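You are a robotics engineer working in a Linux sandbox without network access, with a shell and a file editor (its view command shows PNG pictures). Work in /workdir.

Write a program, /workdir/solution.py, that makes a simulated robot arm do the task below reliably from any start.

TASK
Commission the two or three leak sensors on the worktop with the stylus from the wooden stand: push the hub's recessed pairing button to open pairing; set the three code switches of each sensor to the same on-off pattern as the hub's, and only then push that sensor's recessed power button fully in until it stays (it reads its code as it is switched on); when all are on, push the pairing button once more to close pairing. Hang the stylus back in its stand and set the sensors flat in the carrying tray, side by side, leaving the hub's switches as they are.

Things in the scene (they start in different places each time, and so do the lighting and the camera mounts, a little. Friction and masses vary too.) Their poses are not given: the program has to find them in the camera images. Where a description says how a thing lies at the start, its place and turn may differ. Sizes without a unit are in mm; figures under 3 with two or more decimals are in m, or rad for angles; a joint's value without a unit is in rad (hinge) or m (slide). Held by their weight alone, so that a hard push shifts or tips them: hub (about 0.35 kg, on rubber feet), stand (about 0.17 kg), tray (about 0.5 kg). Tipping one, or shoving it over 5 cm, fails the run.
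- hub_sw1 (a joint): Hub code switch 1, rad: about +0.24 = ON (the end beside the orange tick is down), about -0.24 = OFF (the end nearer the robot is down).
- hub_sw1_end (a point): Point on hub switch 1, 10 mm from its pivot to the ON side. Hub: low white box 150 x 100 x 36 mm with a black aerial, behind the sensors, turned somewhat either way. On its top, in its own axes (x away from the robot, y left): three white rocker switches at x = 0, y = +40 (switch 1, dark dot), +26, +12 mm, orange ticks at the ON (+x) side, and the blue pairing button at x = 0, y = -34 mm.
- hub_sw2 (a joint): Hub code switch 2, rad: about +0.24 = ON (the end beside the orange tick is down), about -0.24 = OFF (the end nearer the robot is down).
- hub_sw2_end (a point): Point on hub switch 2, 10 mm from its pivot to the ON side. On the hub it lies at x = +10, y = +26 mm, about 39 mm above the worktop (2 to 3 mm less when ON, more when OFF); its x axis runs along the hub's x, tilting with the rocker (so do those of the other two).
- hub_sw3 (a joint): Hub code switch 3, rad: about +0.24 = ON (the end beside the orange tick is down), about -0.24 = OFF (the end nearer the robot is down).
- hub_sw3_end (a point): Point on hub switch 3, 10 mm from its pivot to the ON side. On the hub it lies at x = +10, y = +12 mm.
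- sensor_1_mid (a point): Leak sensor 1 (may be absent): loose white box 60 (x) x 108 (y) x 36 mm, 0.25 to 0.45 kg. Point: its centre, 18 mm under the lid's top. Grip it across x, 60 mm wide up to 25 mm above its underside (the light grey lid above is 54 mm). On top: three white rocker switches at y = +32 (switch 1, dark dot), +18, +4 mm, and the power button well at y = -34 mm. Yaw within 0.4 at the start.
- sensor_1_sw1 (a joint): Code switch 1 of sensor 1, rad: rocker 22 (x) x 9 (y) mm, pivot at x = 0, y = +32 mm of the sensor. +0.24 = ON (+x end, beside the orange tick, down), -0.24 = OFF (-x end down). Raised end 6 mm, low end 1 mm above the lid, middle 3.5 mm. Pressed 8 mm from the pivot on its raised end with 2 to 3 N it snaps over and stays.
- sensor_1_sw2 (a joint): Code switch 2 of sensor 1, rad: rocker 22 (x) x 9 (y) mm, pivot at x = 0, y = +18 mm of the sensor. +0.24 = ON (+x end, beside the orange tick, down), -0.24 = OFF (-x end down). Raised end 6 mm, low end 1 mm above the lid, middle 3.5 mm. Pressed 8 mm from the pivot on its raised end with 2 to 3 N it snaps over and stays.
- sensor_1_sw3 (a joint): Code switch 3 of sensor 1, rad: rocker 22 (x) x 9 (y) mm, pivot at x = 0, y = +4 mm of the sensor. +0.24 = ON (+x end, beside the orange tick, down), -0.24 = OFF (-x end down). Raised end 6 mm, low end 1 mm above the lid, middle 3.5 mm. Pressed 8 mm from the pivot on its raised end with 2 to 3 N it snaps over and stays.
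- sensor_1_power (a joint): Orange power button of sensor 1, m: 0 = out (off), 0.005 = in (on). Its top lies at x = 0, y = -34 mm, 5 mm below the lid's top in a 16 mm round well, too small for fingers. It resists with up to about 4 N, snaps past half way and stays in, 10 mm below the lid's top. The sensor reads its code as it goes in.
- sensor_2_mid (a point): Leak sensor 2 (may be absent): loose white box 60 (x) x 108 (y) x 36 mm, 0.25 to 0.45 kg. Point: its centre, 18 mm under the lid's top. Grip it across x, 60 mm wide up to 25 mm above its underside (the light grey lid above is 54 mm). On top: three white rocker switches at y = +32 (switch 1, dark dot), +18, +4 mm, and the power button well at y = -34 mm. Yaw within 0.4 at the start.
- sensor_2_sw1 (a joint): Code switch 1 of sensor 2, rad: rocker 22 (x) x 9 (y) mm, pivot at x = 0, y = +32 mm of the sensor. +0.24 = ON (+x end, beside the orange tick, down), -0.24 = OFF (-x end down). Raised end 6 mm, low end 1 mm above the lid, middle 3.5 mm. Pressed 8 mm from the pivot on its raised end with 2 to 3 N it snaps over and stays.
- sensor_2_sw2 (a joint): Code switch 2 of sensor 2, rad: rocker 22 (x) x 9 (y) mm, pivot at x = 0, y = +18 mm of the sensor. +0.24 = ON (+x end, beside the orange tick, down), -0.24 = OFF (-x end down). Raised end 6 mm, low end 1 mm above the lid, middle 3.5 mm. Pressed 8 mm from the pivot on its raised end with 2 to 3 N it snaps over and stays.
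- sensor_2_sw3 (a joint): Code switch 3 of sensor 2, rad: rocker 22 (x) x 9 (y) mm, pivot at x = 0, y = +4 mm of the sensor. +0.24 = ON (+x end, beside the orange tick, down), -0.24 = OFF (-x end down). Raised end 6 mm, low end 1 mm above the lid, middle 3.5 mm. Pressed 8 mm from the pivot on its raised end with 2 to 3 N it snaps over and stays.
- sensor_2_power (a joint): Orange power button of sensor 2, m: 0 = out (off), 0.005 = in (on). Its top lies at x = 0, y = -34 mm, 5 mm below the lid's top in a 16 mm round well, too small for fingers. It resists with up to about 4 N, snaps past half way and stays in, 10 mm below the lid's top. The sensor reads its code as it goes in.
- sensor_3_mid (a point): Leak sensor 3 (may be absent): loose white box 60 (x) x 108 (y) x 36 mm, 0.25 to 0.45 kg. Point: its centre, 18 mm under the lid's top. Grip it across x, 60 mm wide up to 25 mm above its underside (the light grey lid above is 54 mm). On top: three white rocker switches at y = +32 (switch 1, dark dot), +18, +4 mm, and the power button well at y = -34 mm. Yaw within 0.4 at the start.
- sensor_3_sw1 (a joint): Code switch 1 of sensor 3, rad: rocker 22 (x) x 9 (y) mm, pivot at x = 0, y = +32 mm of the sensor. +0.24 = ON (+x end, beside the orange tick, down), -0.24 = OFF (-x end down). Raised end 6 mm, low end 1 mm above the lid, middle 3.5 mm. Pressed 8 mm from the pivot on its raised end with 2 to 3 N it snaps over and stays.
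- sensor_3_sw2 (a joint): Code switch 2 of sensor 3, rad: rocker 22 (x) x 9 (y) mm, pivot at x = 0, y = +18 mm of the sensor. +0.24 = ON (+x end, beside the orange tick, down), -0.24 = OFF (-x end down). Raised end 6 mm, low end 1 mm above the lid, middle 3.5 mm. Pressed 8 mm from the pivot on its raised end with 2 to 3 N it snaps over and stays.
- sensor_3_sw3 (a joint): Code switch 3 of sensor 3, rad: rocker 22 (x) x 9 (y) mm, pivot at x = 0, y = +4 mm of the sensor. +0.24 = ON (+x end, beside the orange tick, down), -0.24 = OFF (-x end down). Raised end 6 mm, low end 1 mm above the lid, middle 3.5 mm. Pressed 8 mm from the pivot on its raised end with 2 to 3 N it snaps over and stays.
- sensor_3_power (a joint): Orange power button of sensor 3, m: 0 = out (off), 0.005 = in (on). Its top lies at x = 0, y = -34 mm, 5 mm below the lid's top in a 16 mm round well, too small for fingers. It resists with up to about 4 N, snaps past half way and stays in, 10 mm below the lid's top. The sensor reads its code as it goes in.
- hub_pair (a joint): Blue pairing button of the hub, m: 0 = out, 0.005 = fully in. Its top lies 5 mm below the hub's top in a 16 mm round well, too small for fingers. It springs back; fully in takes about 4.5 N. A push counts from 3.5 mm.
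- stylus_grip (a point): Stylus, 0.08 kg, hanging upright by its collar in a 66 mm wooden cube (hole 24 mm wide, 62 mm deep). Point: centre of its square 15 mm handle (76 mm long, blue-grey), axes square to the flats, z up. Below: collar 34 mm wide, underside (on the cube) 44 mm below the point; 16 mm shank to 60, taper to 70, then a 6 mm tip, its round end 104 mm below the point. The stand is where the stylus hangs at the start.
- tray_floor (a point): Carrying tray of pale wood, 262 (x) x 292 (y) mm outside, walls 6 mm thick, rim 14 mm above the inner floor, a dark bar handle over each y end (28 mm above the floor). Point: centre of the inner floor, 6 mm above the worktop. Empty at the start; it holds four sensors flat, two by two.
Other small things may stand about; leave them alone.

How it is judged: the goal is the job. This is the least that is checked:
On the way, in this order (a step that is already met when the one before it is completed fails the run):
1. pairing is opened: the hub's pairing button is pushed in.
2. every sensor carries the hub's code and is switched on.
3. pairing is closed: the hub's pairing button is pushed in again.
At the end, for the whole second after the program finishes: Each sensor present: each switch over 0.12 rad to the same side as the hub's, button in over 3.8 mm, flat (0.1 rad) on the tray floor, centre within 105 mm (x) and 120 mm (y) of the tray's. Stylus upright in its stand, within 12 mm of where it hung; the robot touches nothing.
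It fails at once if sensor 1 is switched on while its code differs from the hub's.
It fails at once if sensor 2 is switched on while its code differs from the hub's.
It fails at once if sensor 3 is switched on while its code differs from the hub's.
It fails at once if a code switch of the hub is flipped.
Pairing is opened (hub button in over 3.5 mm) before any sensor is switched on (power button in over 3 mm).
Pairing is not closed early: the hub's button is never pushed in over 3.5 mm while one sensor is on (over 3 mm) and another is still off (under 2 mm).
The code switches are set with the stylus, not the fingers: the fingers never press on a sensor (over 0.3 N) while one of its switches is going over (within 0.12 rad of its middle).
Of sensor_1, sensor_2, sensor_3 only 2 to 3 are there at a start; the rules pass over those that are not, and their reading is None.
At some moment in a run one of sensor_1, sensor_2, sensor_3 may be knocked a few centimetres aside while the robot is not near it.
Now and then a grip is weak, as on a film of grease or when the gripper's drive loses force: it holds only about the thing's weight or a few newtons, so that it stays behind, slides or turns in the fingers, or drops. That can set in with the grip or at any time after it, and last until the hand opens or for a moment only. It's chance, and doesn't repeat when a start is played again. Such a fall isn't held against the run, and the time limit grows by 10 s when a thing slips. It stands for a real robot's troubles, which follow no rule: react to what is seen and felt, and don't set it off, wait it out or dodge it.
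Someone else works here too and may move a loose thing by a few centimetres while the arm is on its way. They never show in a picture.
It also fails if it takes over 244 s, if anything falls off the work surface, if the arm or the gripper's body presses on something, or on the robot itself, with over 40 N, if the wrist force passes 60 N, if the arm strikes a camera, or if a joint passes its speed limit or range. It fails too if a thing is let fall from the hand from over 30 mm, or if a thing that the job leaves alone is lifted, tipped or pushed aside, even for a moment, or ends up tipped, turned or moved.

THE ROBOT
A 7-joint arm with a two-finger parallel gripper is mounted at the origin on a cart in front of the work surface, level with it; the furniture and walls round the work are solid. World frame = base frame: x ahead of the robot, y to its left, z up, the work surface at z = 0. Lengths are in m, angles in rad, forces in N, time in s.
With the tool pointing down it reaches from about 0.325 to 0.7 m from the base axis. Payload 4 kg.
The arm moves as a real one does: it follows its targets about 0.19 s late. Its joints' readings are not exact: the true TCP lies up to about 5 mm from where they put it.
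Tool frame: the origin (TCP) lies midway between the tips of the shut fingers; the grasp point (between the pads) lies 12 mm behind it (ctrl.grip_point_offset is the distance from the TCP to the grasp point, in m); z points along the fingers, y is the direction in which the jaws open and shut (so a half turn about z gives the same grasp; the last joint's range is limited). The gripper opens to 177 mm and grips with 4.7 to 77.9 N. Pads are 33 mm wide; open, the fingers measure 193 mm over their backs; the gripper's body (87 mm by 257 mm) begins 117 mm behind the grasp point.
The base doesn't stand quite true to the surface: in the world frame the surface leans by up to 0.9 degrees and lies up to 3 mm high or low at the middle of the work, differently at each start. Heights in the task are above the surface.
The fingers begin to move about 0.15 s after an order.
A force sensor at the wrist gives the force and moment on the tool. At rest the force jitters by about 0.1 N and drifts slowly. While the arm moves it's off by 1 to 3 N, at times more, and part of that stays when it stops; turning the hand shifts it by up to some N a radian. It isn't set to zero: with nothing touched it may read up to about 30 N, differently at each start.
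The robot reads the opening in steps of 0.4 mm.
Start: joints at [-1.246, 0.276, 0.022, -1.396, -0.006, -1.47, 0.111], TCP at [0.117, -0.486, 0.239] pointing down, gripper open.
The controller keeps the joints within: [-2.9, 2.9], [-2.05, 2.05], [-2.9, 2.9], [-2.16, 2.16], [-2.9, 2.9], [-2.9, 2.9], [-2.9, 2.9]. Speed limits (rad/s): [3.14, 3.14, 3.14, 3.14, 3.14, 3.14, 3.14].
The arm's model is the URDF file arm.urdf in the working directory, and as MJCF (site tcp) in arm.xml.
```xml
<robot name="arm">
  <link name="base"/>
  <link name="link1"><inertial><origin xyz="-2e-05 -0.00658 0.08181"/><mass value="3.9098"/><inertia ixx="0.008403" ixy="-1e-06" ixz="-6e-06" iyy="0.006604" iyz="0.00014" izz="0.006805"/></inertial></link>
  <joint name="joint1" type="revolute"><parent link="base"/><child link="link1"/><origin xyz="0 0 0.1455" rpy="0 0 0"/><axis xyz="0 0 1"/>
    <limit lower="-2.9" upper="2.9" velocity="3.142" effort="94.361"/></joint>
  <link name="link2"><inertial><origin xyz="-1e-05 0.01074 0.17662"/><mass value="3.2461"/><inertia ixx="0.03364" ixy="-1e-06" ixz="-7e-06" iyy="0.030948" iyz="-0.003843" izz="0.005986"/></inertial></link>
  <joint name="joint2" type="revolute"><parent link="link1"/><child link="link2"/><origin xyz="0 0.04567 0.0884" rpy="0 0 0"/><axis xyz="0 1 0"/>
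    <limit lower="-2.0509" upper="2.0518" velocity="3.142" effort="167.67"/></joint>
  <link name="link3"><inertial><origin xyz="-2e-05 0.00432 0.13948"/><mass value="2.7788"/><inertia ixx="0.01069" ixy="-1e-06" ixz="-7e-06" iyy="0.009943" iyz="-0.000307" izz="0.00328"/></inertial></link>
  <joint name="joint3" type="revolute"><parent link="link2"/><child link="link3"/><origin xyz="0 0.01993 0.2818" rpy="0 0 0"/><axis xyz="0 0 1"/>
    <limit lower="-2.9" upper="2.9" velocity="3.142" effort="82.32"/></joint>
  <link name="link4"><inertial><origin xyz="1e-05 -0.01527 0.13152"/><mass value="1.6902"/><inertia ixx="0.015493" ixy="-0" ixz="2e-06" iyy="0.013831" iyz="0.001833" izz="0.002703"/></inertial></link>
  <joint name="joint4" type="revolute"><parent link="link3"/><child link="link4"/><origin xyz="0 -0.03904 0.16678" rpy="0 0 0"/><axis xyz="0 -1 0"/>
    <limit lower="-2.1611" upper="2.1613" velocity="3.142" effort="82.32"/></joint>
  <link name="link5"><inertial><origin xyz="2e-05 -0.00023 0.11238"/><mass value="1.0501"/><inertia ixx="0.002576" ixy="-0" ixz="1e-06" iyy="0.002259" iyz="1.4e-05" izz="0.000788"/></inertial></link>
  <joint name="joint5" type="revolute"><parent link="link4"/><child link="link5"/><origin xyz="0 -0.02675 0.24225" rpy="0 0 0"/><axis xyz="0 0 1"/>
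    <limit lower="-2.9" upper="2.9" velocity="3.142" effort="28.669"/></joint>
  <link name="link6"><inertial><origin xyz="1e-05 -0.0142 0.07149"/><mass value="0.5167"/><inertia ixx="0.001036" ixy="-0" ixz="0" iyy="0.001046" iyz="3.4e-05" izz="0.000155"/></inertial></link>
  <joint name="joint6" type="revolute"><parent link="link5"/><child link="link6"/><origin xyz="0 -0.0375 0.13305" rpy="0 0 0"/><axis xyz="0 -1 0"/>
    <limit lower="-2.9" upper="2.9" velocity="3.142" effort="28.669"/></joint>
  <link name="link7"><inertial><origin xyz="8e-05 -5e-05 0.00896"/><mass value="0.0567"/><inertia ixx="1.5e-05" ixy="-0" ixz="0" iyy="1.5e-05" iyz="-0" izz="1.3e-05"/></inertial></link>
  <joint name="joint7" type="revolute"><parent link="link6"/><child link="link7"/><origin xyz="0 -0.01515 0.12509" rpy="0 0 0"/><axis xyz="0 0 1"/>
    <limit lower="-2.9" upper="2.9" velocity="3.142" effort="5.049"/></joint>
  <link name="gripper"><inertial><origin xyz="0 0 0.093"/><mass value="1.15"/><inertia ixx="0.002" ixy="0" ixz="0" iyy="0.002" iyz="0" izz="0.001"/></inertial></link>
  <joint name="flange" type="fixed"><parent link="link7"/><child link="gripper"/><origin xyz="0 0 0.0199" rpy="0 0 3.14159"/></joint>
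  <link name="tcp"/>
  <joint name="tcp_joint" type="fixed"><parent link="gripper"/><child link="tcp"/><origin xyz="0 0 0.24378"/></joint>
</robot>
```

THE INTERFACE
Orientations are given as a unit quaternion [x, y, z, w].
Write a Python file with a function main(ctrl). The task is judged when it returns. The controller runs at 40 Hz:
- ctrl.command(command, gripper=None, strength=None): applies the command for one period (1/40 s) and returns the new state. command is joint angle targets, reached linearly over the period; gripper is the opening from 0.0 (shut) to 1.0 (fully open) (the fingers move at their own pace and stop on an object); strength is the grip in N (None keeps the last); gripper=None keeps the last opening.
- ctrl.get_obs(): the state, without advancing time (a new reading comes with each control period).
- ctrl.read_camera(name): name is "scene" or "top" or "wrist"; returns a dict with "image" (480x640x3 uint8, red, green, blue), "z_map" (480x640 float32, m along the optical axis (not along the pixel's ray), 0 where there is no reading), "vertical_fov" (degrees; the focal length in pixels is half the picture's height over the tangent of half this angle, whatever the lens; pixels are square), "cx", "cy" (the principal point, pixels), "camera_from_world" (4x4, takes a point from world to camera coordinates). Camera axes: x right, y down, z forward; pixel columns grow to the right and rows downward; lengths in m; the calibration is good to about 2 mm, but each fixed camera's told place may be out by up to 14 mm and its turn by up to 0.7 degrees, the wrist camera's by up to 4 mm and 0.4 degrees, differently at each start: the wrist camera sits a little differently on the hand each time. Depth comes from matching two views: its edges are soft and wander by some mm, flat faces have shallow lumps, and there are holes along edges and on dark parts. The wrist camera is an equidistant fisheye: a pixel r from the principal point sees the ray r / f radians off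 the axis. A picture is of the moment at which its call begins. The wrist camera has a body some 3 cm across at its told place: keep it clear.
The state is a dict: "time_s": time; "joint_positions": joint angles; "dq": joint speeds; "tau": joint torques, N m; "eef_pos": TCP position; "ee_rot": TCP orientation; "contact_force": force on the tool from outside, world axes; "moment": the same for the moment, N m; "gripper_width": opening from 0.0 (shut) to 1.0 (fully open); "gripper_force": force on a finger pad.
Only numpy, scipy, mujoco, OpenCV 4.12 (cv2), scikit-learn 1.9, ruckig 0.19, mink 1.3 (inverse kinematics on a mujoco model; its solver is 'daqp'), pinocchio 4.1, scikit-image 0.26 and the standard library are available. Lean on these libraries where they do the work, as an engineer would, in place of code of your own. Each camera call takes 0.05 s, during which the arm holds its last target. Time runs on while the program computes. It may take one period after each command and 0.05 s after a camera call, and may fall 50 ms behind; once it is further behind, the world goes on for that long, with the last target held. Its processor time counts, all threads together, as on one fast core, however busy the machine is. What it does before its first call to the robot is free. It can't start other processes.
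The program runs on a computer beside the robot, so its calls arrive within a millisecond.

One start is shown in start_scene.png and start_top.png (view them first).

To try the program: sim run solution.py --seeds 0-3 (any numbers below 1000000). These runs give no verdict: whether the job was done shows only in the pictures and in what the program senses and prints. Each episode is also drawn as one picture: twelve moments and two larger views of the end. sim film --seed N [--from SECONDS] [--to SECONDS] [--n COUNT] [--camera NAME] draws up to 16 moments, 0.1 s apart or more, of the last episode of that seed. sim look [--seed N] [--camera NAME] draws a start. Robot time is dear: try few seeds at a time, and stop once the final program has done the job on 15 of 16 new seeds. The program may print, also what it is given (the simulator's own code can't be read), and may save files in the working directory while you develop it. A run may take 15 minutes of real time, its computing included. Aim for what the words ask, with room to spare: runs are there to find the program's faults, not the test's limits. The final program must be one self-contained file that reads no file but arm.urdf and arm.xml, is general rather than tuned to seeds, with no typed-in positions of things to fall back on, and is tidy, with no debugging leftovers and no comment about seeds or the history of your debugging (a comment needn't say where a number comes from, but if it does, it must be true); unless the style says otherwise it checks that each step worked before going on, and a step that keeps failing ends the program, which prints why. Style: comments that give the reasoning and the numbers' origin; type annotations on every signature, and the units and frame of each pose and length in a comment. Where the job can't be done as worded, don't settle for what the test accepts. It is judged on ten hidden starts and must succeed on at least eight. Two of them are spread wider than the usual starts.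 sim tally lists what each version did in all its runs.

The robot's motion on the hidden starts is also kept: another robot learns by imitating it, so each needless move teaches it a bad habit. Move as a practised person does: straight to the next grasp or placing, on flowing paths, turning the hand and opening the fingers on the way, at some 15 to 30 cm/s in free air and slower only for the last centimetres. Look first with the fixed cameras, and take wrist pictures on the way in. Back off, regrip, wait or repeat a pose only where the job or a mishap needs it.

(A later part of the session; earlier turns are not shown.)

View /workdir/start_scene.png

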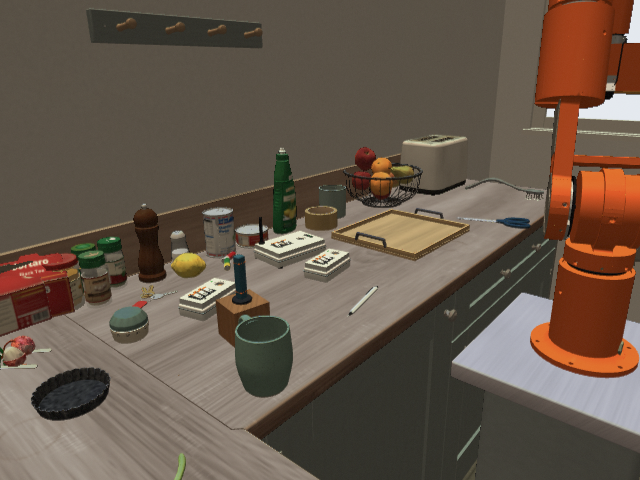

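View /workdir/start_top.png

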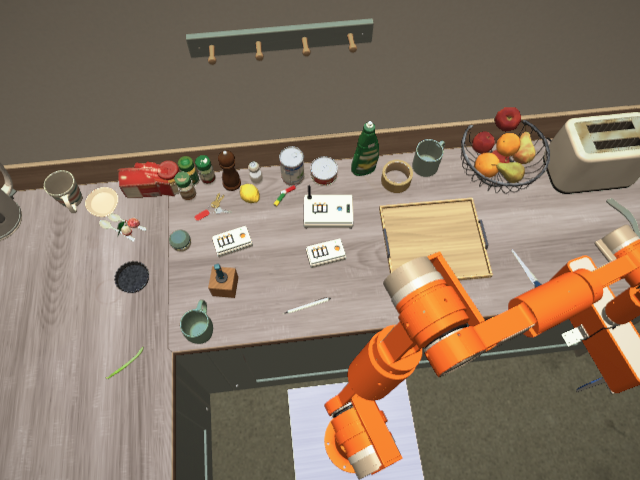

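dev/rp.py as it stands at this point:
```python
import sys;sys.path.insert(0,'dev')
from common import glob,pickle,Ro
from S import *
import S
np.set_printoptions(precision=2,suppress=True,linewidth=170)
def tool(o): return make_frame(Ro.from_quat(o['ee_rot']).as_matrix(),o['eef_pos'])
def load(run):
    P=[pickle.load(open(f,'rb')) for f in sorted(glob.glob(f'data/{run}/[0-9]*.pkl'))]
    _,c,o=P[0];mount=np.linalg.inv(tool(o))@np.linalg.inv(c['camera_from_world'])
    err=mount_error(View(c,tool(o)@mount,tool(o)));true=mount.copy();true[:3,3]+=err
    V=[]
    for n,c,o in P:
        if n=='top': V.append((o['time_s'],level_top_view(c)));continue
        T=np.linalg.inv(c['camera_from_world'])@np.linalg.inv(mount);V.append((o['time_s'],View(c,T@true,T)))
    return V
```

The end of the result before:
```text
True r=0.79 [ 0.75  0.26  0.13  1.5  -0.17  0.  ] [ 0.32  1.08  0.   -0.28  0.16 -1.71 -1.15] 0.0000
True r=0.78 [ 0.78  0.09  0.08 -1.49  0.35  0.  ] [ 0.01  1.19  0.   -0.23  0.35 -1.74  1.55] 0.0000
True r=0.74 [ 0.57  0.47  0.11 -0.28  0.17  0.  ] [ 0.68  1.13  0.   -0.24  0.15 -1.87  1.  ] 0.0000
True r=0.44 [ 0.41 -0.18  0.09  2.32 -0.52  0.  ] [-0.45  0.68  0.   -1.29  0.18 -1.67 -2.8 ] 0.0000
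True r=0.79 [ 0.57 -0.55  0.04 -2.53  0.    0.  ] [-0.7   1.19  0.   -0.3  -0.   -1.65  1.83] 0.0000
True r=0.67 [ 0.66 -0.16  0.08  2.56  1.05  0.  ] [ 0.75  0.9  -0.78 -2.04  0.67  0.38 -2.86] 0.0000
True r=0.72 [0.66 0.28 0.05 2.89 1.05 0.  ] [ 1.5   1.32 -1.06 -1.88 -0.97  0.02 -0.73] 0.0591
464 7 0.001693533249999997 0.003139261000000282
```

```bash
cd /workdir && cat > dev/t34.py <<'E'
import sys,time;sys.path.insert(0,'dev')
from rp import *
import S_old
for run in sys.argv[1:]:
    V=load(run);sc=Scene(V[1][1]);out=[]
    for t,v in V[2:]:
        if v.wrist and t<5.9 and sc.see(v,sc.stand) and np.linalg.norm(v.tool[:2,3]-sc.stand.place[:2])<.07 and v.tool[2,3]>.14:
            a,b=find_hanging_stylus(v,sc.stand),S_old.find_hanging_stylus(v,sc.stand)
            f=lambda h:None if h is None else ((h-sc.stand.place)@v.tool[:3,:2])/MM
            out=[f(a),f(b)]
    print(run,*out)
E
python dev/t34.py $(ls data | grep '^r' | tail -12)
sed 's/^        self.attempt("reading the hub.s code", self.read_hub)/        print("hub",scene.hub.evidence\/MM,[s.evidence\/MM for s in scene.sensors],"hold",self.hand.hold.tip\/MM,self.arm.goal[3]);return/; s/^TRIES = 6/TRIES = 2/' rec.py > survey.py; sim run survey.py --seeds 104-106,200-206 | grep -v drawn
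```

```text
r227359764 [0.58 0.01] [0.58 0.01]
r227364097 [0.85 1.03] [0.89 1.05]
r227371343 [0.31 0.7 ] [0.33 0.7 ]
r227674413 [0.95 1.01] [0.94 1.02]
r227855965 [0.47 1.88] [0.47 1.81]
r228367160 [ 0.36 -0.17] [ 0.35 -0.1 ]
r228619588 [ 0.43 -0.19] [ 0.36 -0.15]
r228819631 [ 0.35 -0.65] [ 0.35 -0.58]
r229248084 [1.15 0.01] [1.17 0.06]
r229931986 [0.39 2.73] [-0.52  2.72]
r229936608
r229939814
seed 104: ran (11.88 s, 0.38 s of it while the program computed)
  peaks (forces smoothed over 0.04 s; joint_speed as a share of its limit): {'wrist_N': 9.22, 'joint_speed': 0.23}
  printed:
        stand t=4.3 left=0.77 [16.22 -5.94  2.89 -4.49 -0.    0.  ]
      t=10.6 press hub [  0. -34.] short -1.4
    hub [ 15.98  19.47 -14.63] [array([-4.64, -4.52, -5.2 ]), array([-4.88, -3.12,  5.46]), array([-4.87, -4.72, -5.91])] hold [27.44  0.   74.  ] -1.7866783315923556
    saved /workdir/data/r230112190 16 end 10.5833
seed 105: ran (12.12 s, 0.47 s of it while the program computed)
  peaks (forces smoothed over 0.04 s; joint_speed as a share of its limit): {'wrist_N': 9.56, 'joint_speed': 0.23}; upsets: ['sensor_1 was moved 29 mm at 5.8 s']
  printed:
        stand t=4.3 left=0.75 [-15.73 -10.57   4.3    9.42  -0.    -0.  ]
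        stand t=4.9 left=0.10 [ 1.92 -1.12 -0.18 -3.7   0.    0.  ]
        hub t=8.8 left=0.77 [ 0.99 -4.28 -0.9   0.    0.    0.  ]
      t=10.8 press hub [  0. -34.] short -1.3
    hub [11.87 14.19 13.77] [array([-5.47, -4.  ,  4.64]), array([-5.19, -4.24,  6.01])] hold [27.36  0.   74.22] -1.6854564697135181
    saved /workdir/data/r230121730 18 end 10.8167
seed 106: ran (11.22 s, 0.45 s of it while the program computed)
  peaks (forces smoothed over 0.04 s; joint_speed as a share of its limit): {'wrist_N': 10.53, 'joint_speed': 0.2}
  printed:
        stand t=3.9 left=0.74 [ 4.43 12.2   4.02  0.4   0.    0.  ]
      t=9.9 press hub [  0. -34.] short -1.0
    hub [ 17.81  18.49 -16.21] [array([ 4.21, -6.61, -5.86]), array([ 4.18, -3.55,  5.13])] hold [25.89  0.   74.4 ] -1.98150537034528
    saved /workdir/data/r230111717 17 end 9.925
seed 200: ran (11.65 s, 0.4 s of it while the program computed)
  peaks (forces smoothed over 0.04 s; joint_speed as a share of its limit): {'wrist_N': 9.57, 'joint_speed': 0.19}
  printed:
        stand t=4.2 left=0.74 [ 4.25 16.26  2.63 11.87  0.    0.  ]
        stand t=4.6 left=0.37 [ 1.26  0.69 -0.47 -4.39  0.    0.  ]
        hub t=8.8 left=0.36 [-1.37 -5.81 -0.86 -0.    0.    0.  ]
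      t=10.3 press hub [  0. -34.] short -1.6
    hub [ 14.16   9.95 -13.28] [array([ 4.16, -5.31,  4.1 ]), array([-5.09, -5.41,  3.98]), array([-5.55, -4.48,  4.84])] hold [27.41  0.   73.99] -1.207236759797905
    saved /workdir/data/r230121482 16 end 10.35
seed 201: ran (10.88 s, 0.46 s of it while the program computed)
  peaks (forces smoothed over 0.04 s; joint_speed as a share of its limit): {'wrist_N': 10.17, 'joint_speed': 0.21}; upsets: ['sensor_3 knocked at 9.4 s']
  printed:
        stand t=4.4 left=0.37 [ 0.21 -5.63  2.03  2.53 -0.    0.  ]
      t=9.6 press hub [  0. -34.] short -1.6
    hub [13.46 15.01 14.77] [array([-4.72, -5.15,  5.11]), array([-4.75, -5.47, -5.83])] hold [25.79  0.   74.83] -1.5844610152628764
    saved /workdir/data/r230147862 15 end 9.5833
seed 202: ran (11.25 s, 0.47 s of it while the program computed)
  peaks (forces smoothed over 0.04 s; joint_speed as a share of its limit): {'wrist_N': 9.41, 'joint_speed': 0.18}
  printed:
        stand t=4.1 left=0.74 [-12.69   4.96   0.42   3.9   -0.     0.  ]
      t=9.9 press hub [  0. -34.] short -1.3
    hub [17.88 14.58 16.45] [array([-4.5 , -4.92,  6.  ]), array([-6.47, -5.9 , -6.35])] hold [27.56  0.   73.57] -1.1676548557218658
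    saved /workdir/data/r230150339 16 end 9.95
seed 203: ran (11.35 s, 0.47 s of it while the program computed)
  peaks (forces smoothed over 0.04 s; joint_speed as a share of its limit): {'wrist_N': 10.23, 'joint_speed': 0.26}
  printed:
        stand t=4.5 left=0.35 [  5.07 -23.26   0.62   2.61   0.     0.  ]
      t=10.1 press hub [  0. -34.] short -1.6
    hub [-12.76  16.29  16.66] [array([ 4.34, -6.31,  3.97]), array([0., 0., 0.])] hold [29.13  0.   73.48] -1.29845367247728
    saved /workdir/data/r230164882 16 end 10.05
seed 204: ran (11.27 s, 0.47 s of it while the program computed)
  peaks (forces smoothed over 0.04 s; joint_speed as a share of its limit): {'wrist_N': 9.18, 'joint_speed': 0.19}
  printed:
        stand t=4.2 left=0.73 [-12.15  18.42   7.11  12.42   0.    -0.  ]
        stand t=4.5 left=0.36 [ 1.75  0.16 -0.73 -4.2   0.    0.  ]
      t=10.0 press hub [  0. -34.] short -1.7
    hub [13.19 14.63 13.69] [array([ 4.83, -5.13, -6.31]), array([-5.19, -4.66,  5.75])] hold [28.53  0.   74.32] -1.1855224437781162
    saved /workdir/data/r230158998 16 end 9.975
seed 205: ran (11.68 s, 0.41 s of it while the program computed)
  peaks (forces smoothed over 0.04 s; joint_speed as a share of its limit): {'wrist_N': 9.55, 'joint_speed': 0.24}; upsets: ['sensor_1 was moved 21 mm at 7.3 s']
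  printed:
        stand t=4.5 left=0.36 [ 0.91  1.91  3.01 -7.44  0.    0.  ]
      t=10.4 press hub [  0. -34.] short -1.7
    hub [12.6  11.44 15.18] [array([-4.57, -4.9 ,  5.63]), array([-5.59, -6.71,  5.51]), array([-6.56, -5.76,  5.58])] hold [27.87  0.   74.34] -1.7231936136123274
    saved /workdir/data/r230187509 16 end 10.3833
seed 206: ran (11.87 s, 0.37 s of it while the program computed)
  peaks (forces smoothed over 0.04 s; joint_speed as a share of its limit): {'wrist_N': 9.62, 'joint_speed': 0.23}; upsets: ['sensor_1 was moved 22 mm at 7.8 s']
  printed:
        stand t=4.3 left=0.73 [  2.85 -13.78  -3.07  22.66   0.     0.  ]
        stand t=4.7 left=0.33 [  2.52  13.9    0.28 -13.32   0.     0.  ]
        hub t=8.0 left=1.23 [ 1.52 -4.45 -0.07  0.    0.    0.  ]
        hub t=9.0 left=0.30 [-3.07 -2.8  -0.74  0.    0.    0.  ]
      t=10.6 press hub [  0. -34.] short -1.3
    hub [-20.51  23.98  25.36] [array([ 4.52, -4.59, -5.57]), array([ 4.75, -4.68, -5.28]), array([ 5.35, -4.77,  5.11])] hold [27.59  0.   74.28] -1.814283759347398
    saved /workdir/data/r230191689 17 end 10.5667
10 run
```

```bash
cd /workdir && rm survey.py; cat > dev/t35.py <<'E'
import sys;sys.path.insert(0,'dev')
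from rp import *
last=[];_m=S.match
def m(*a,**k):
    r=_m(*a,**k);last.append(r);return r
S.match=m
ims=[]
for run in sys.argv[1:]:
    V=load(run);v=V[1][1];last.clear();sc=Scene(v);im=v.image[...,::-1].copy();first=[(round(r.agreement,2),round(r.in_sight,2)) for r in last];last.clear()
    for t,w in V[2:]:
        if not w.wrist: sc.add_sensors(w)
    print(run,[tuple(map(float,f)) for f in first],'2nd',[(round(float(r.agreement),2),round(float(r.in_sight),2)) for r in last])
    for th in sc.things:
        c=np.array([[1,1,0],[1,-1,0],[-1,-1,0],[-1,1,0]])*np.r_[th.kind.size,0]/2
        cv2.polylines(im,[np.int32(v.project(th.frame,c))],True,(255,0,255),1)
    im=im[130:370,130:560];cv2.putText(im,run[-5:],(0,15),0,.5,(0,255,255));ims.append(im)
while len(ims)%3: ims.append(ims[0]*0)
cv2.imwrite('m.png',cv2.resize(np.vstack([np.hstack(ims[i:i+3]) for i in range(0,len(ims),3)]),None,fx=1.4,fy=1.4))
E
python dev/t35.py r230112190 r230121730 r230111717 r230121482 r230147862 r230150339 r230164882 r230158998 r230187509 r230191689
```

View /workdir/m.png

```text
r230112190 [(0.6100000143051147, 1.0), (0.9399999976158142, 0.8500000238418579), (0.6000000238418579, 0.699999988079071), (0.6800000071525574, 1.0), (0.6899999976158142, 1.0), (0.6100000143051147, 1.0)] 2nd []
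r230121730 [(0.6399999856948853, 1.0), (0.8999999761581421, 0.8600000143051147), (0.6100000143051147, 0.7099999785423279), (0.7400000095367432, 1.0), (0.7200000286102295, 1.0), (0.25999999046325684, 1.0)] 2nd [(0.26, 1.0)]
r230111717 [(0.550000011920929, 1.0), (0.8799999952316284, 0.8899999856948853), (0.6600000262260437, 0.6499999761581421), (0.6600000262260437, 1.0), (0.6600000262260437, 1.0), (0.25, 0.8899999856948853)] 2nd [(0.33, 0.74)]
r230121482 [(0.6200000047683716, 1.0), (0.8999999761581421, 0.9100000262260437), (0.6499999761581421, 0.6399999856948853), (0.7599999904632568, 1.0), (0.75, 1.0), (0.550000011920929, 1.0)] 2nd []
r230147862 [(0.6100000143051147, 0.9900000095367432), (0.9200000166893005, 0.8899999856948853), (0.6700000166893005, 0.7400000095367432), (0.6800000071525574, 1.0), (0.6899999976158142, 1.0), (0.25999999046325684, 0.7799999713897705)] 2nd [(0.21, 1.0)]
r230150339 [(0.7099999785423279, 1.0), (0.8999999761581421, 0.8600000143051147), (0.6499999761581421, 0.7799999713897705), (0.75, 0.9900000095367432), (0.7300000190734863, 1.0), (0.30000001192092896, 1.0)] 2nd [(0.26, 0.78)]
r230164882 [(0.5199999809265137, 0.9900000095367432), (0.9200000166893005, 0.8899999856948853), (0.6000000238418579, 0.7599999904632568), (0.6700000166893005, 1.0), (0.5899999737739563, 1.0), (0.30000001192092896, 1.0)] 2nd [(0.21, 1.0)]
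r230158998 [(0.5799999833106995, 0.9900000095367432), (0.9200000166893005, 0.8899999856948853), (0.6100000143051147, 0.6899999976158142), (0.6800000071525574, 1.0), (0.6399999856948853, 1.0), (0.20000000298023224, 0.7699999809265137)] 2nd [(0.15, 0.99)]
r230187509 [(0.6299999952316284, 1.0), (0.7799999713897705, 0.8799999952316284), (0.6200000047683716, 0.6700000166893005), (0.7699999809265137, 1.0), (0.7200000286102295, 1.0), (0.6399999856948853, 1.0)] 2nd []
r230191689 [(0.5899999737739563, 1.0), (0.9200000166893005, 0.8799999952316284), (0.6000000238418579, 0.7599999904632568), (0.7099999785423279, 1.0), (0.7099999785423279, 1.0), (0.550000011920929, 1.0)] 2nd []
```

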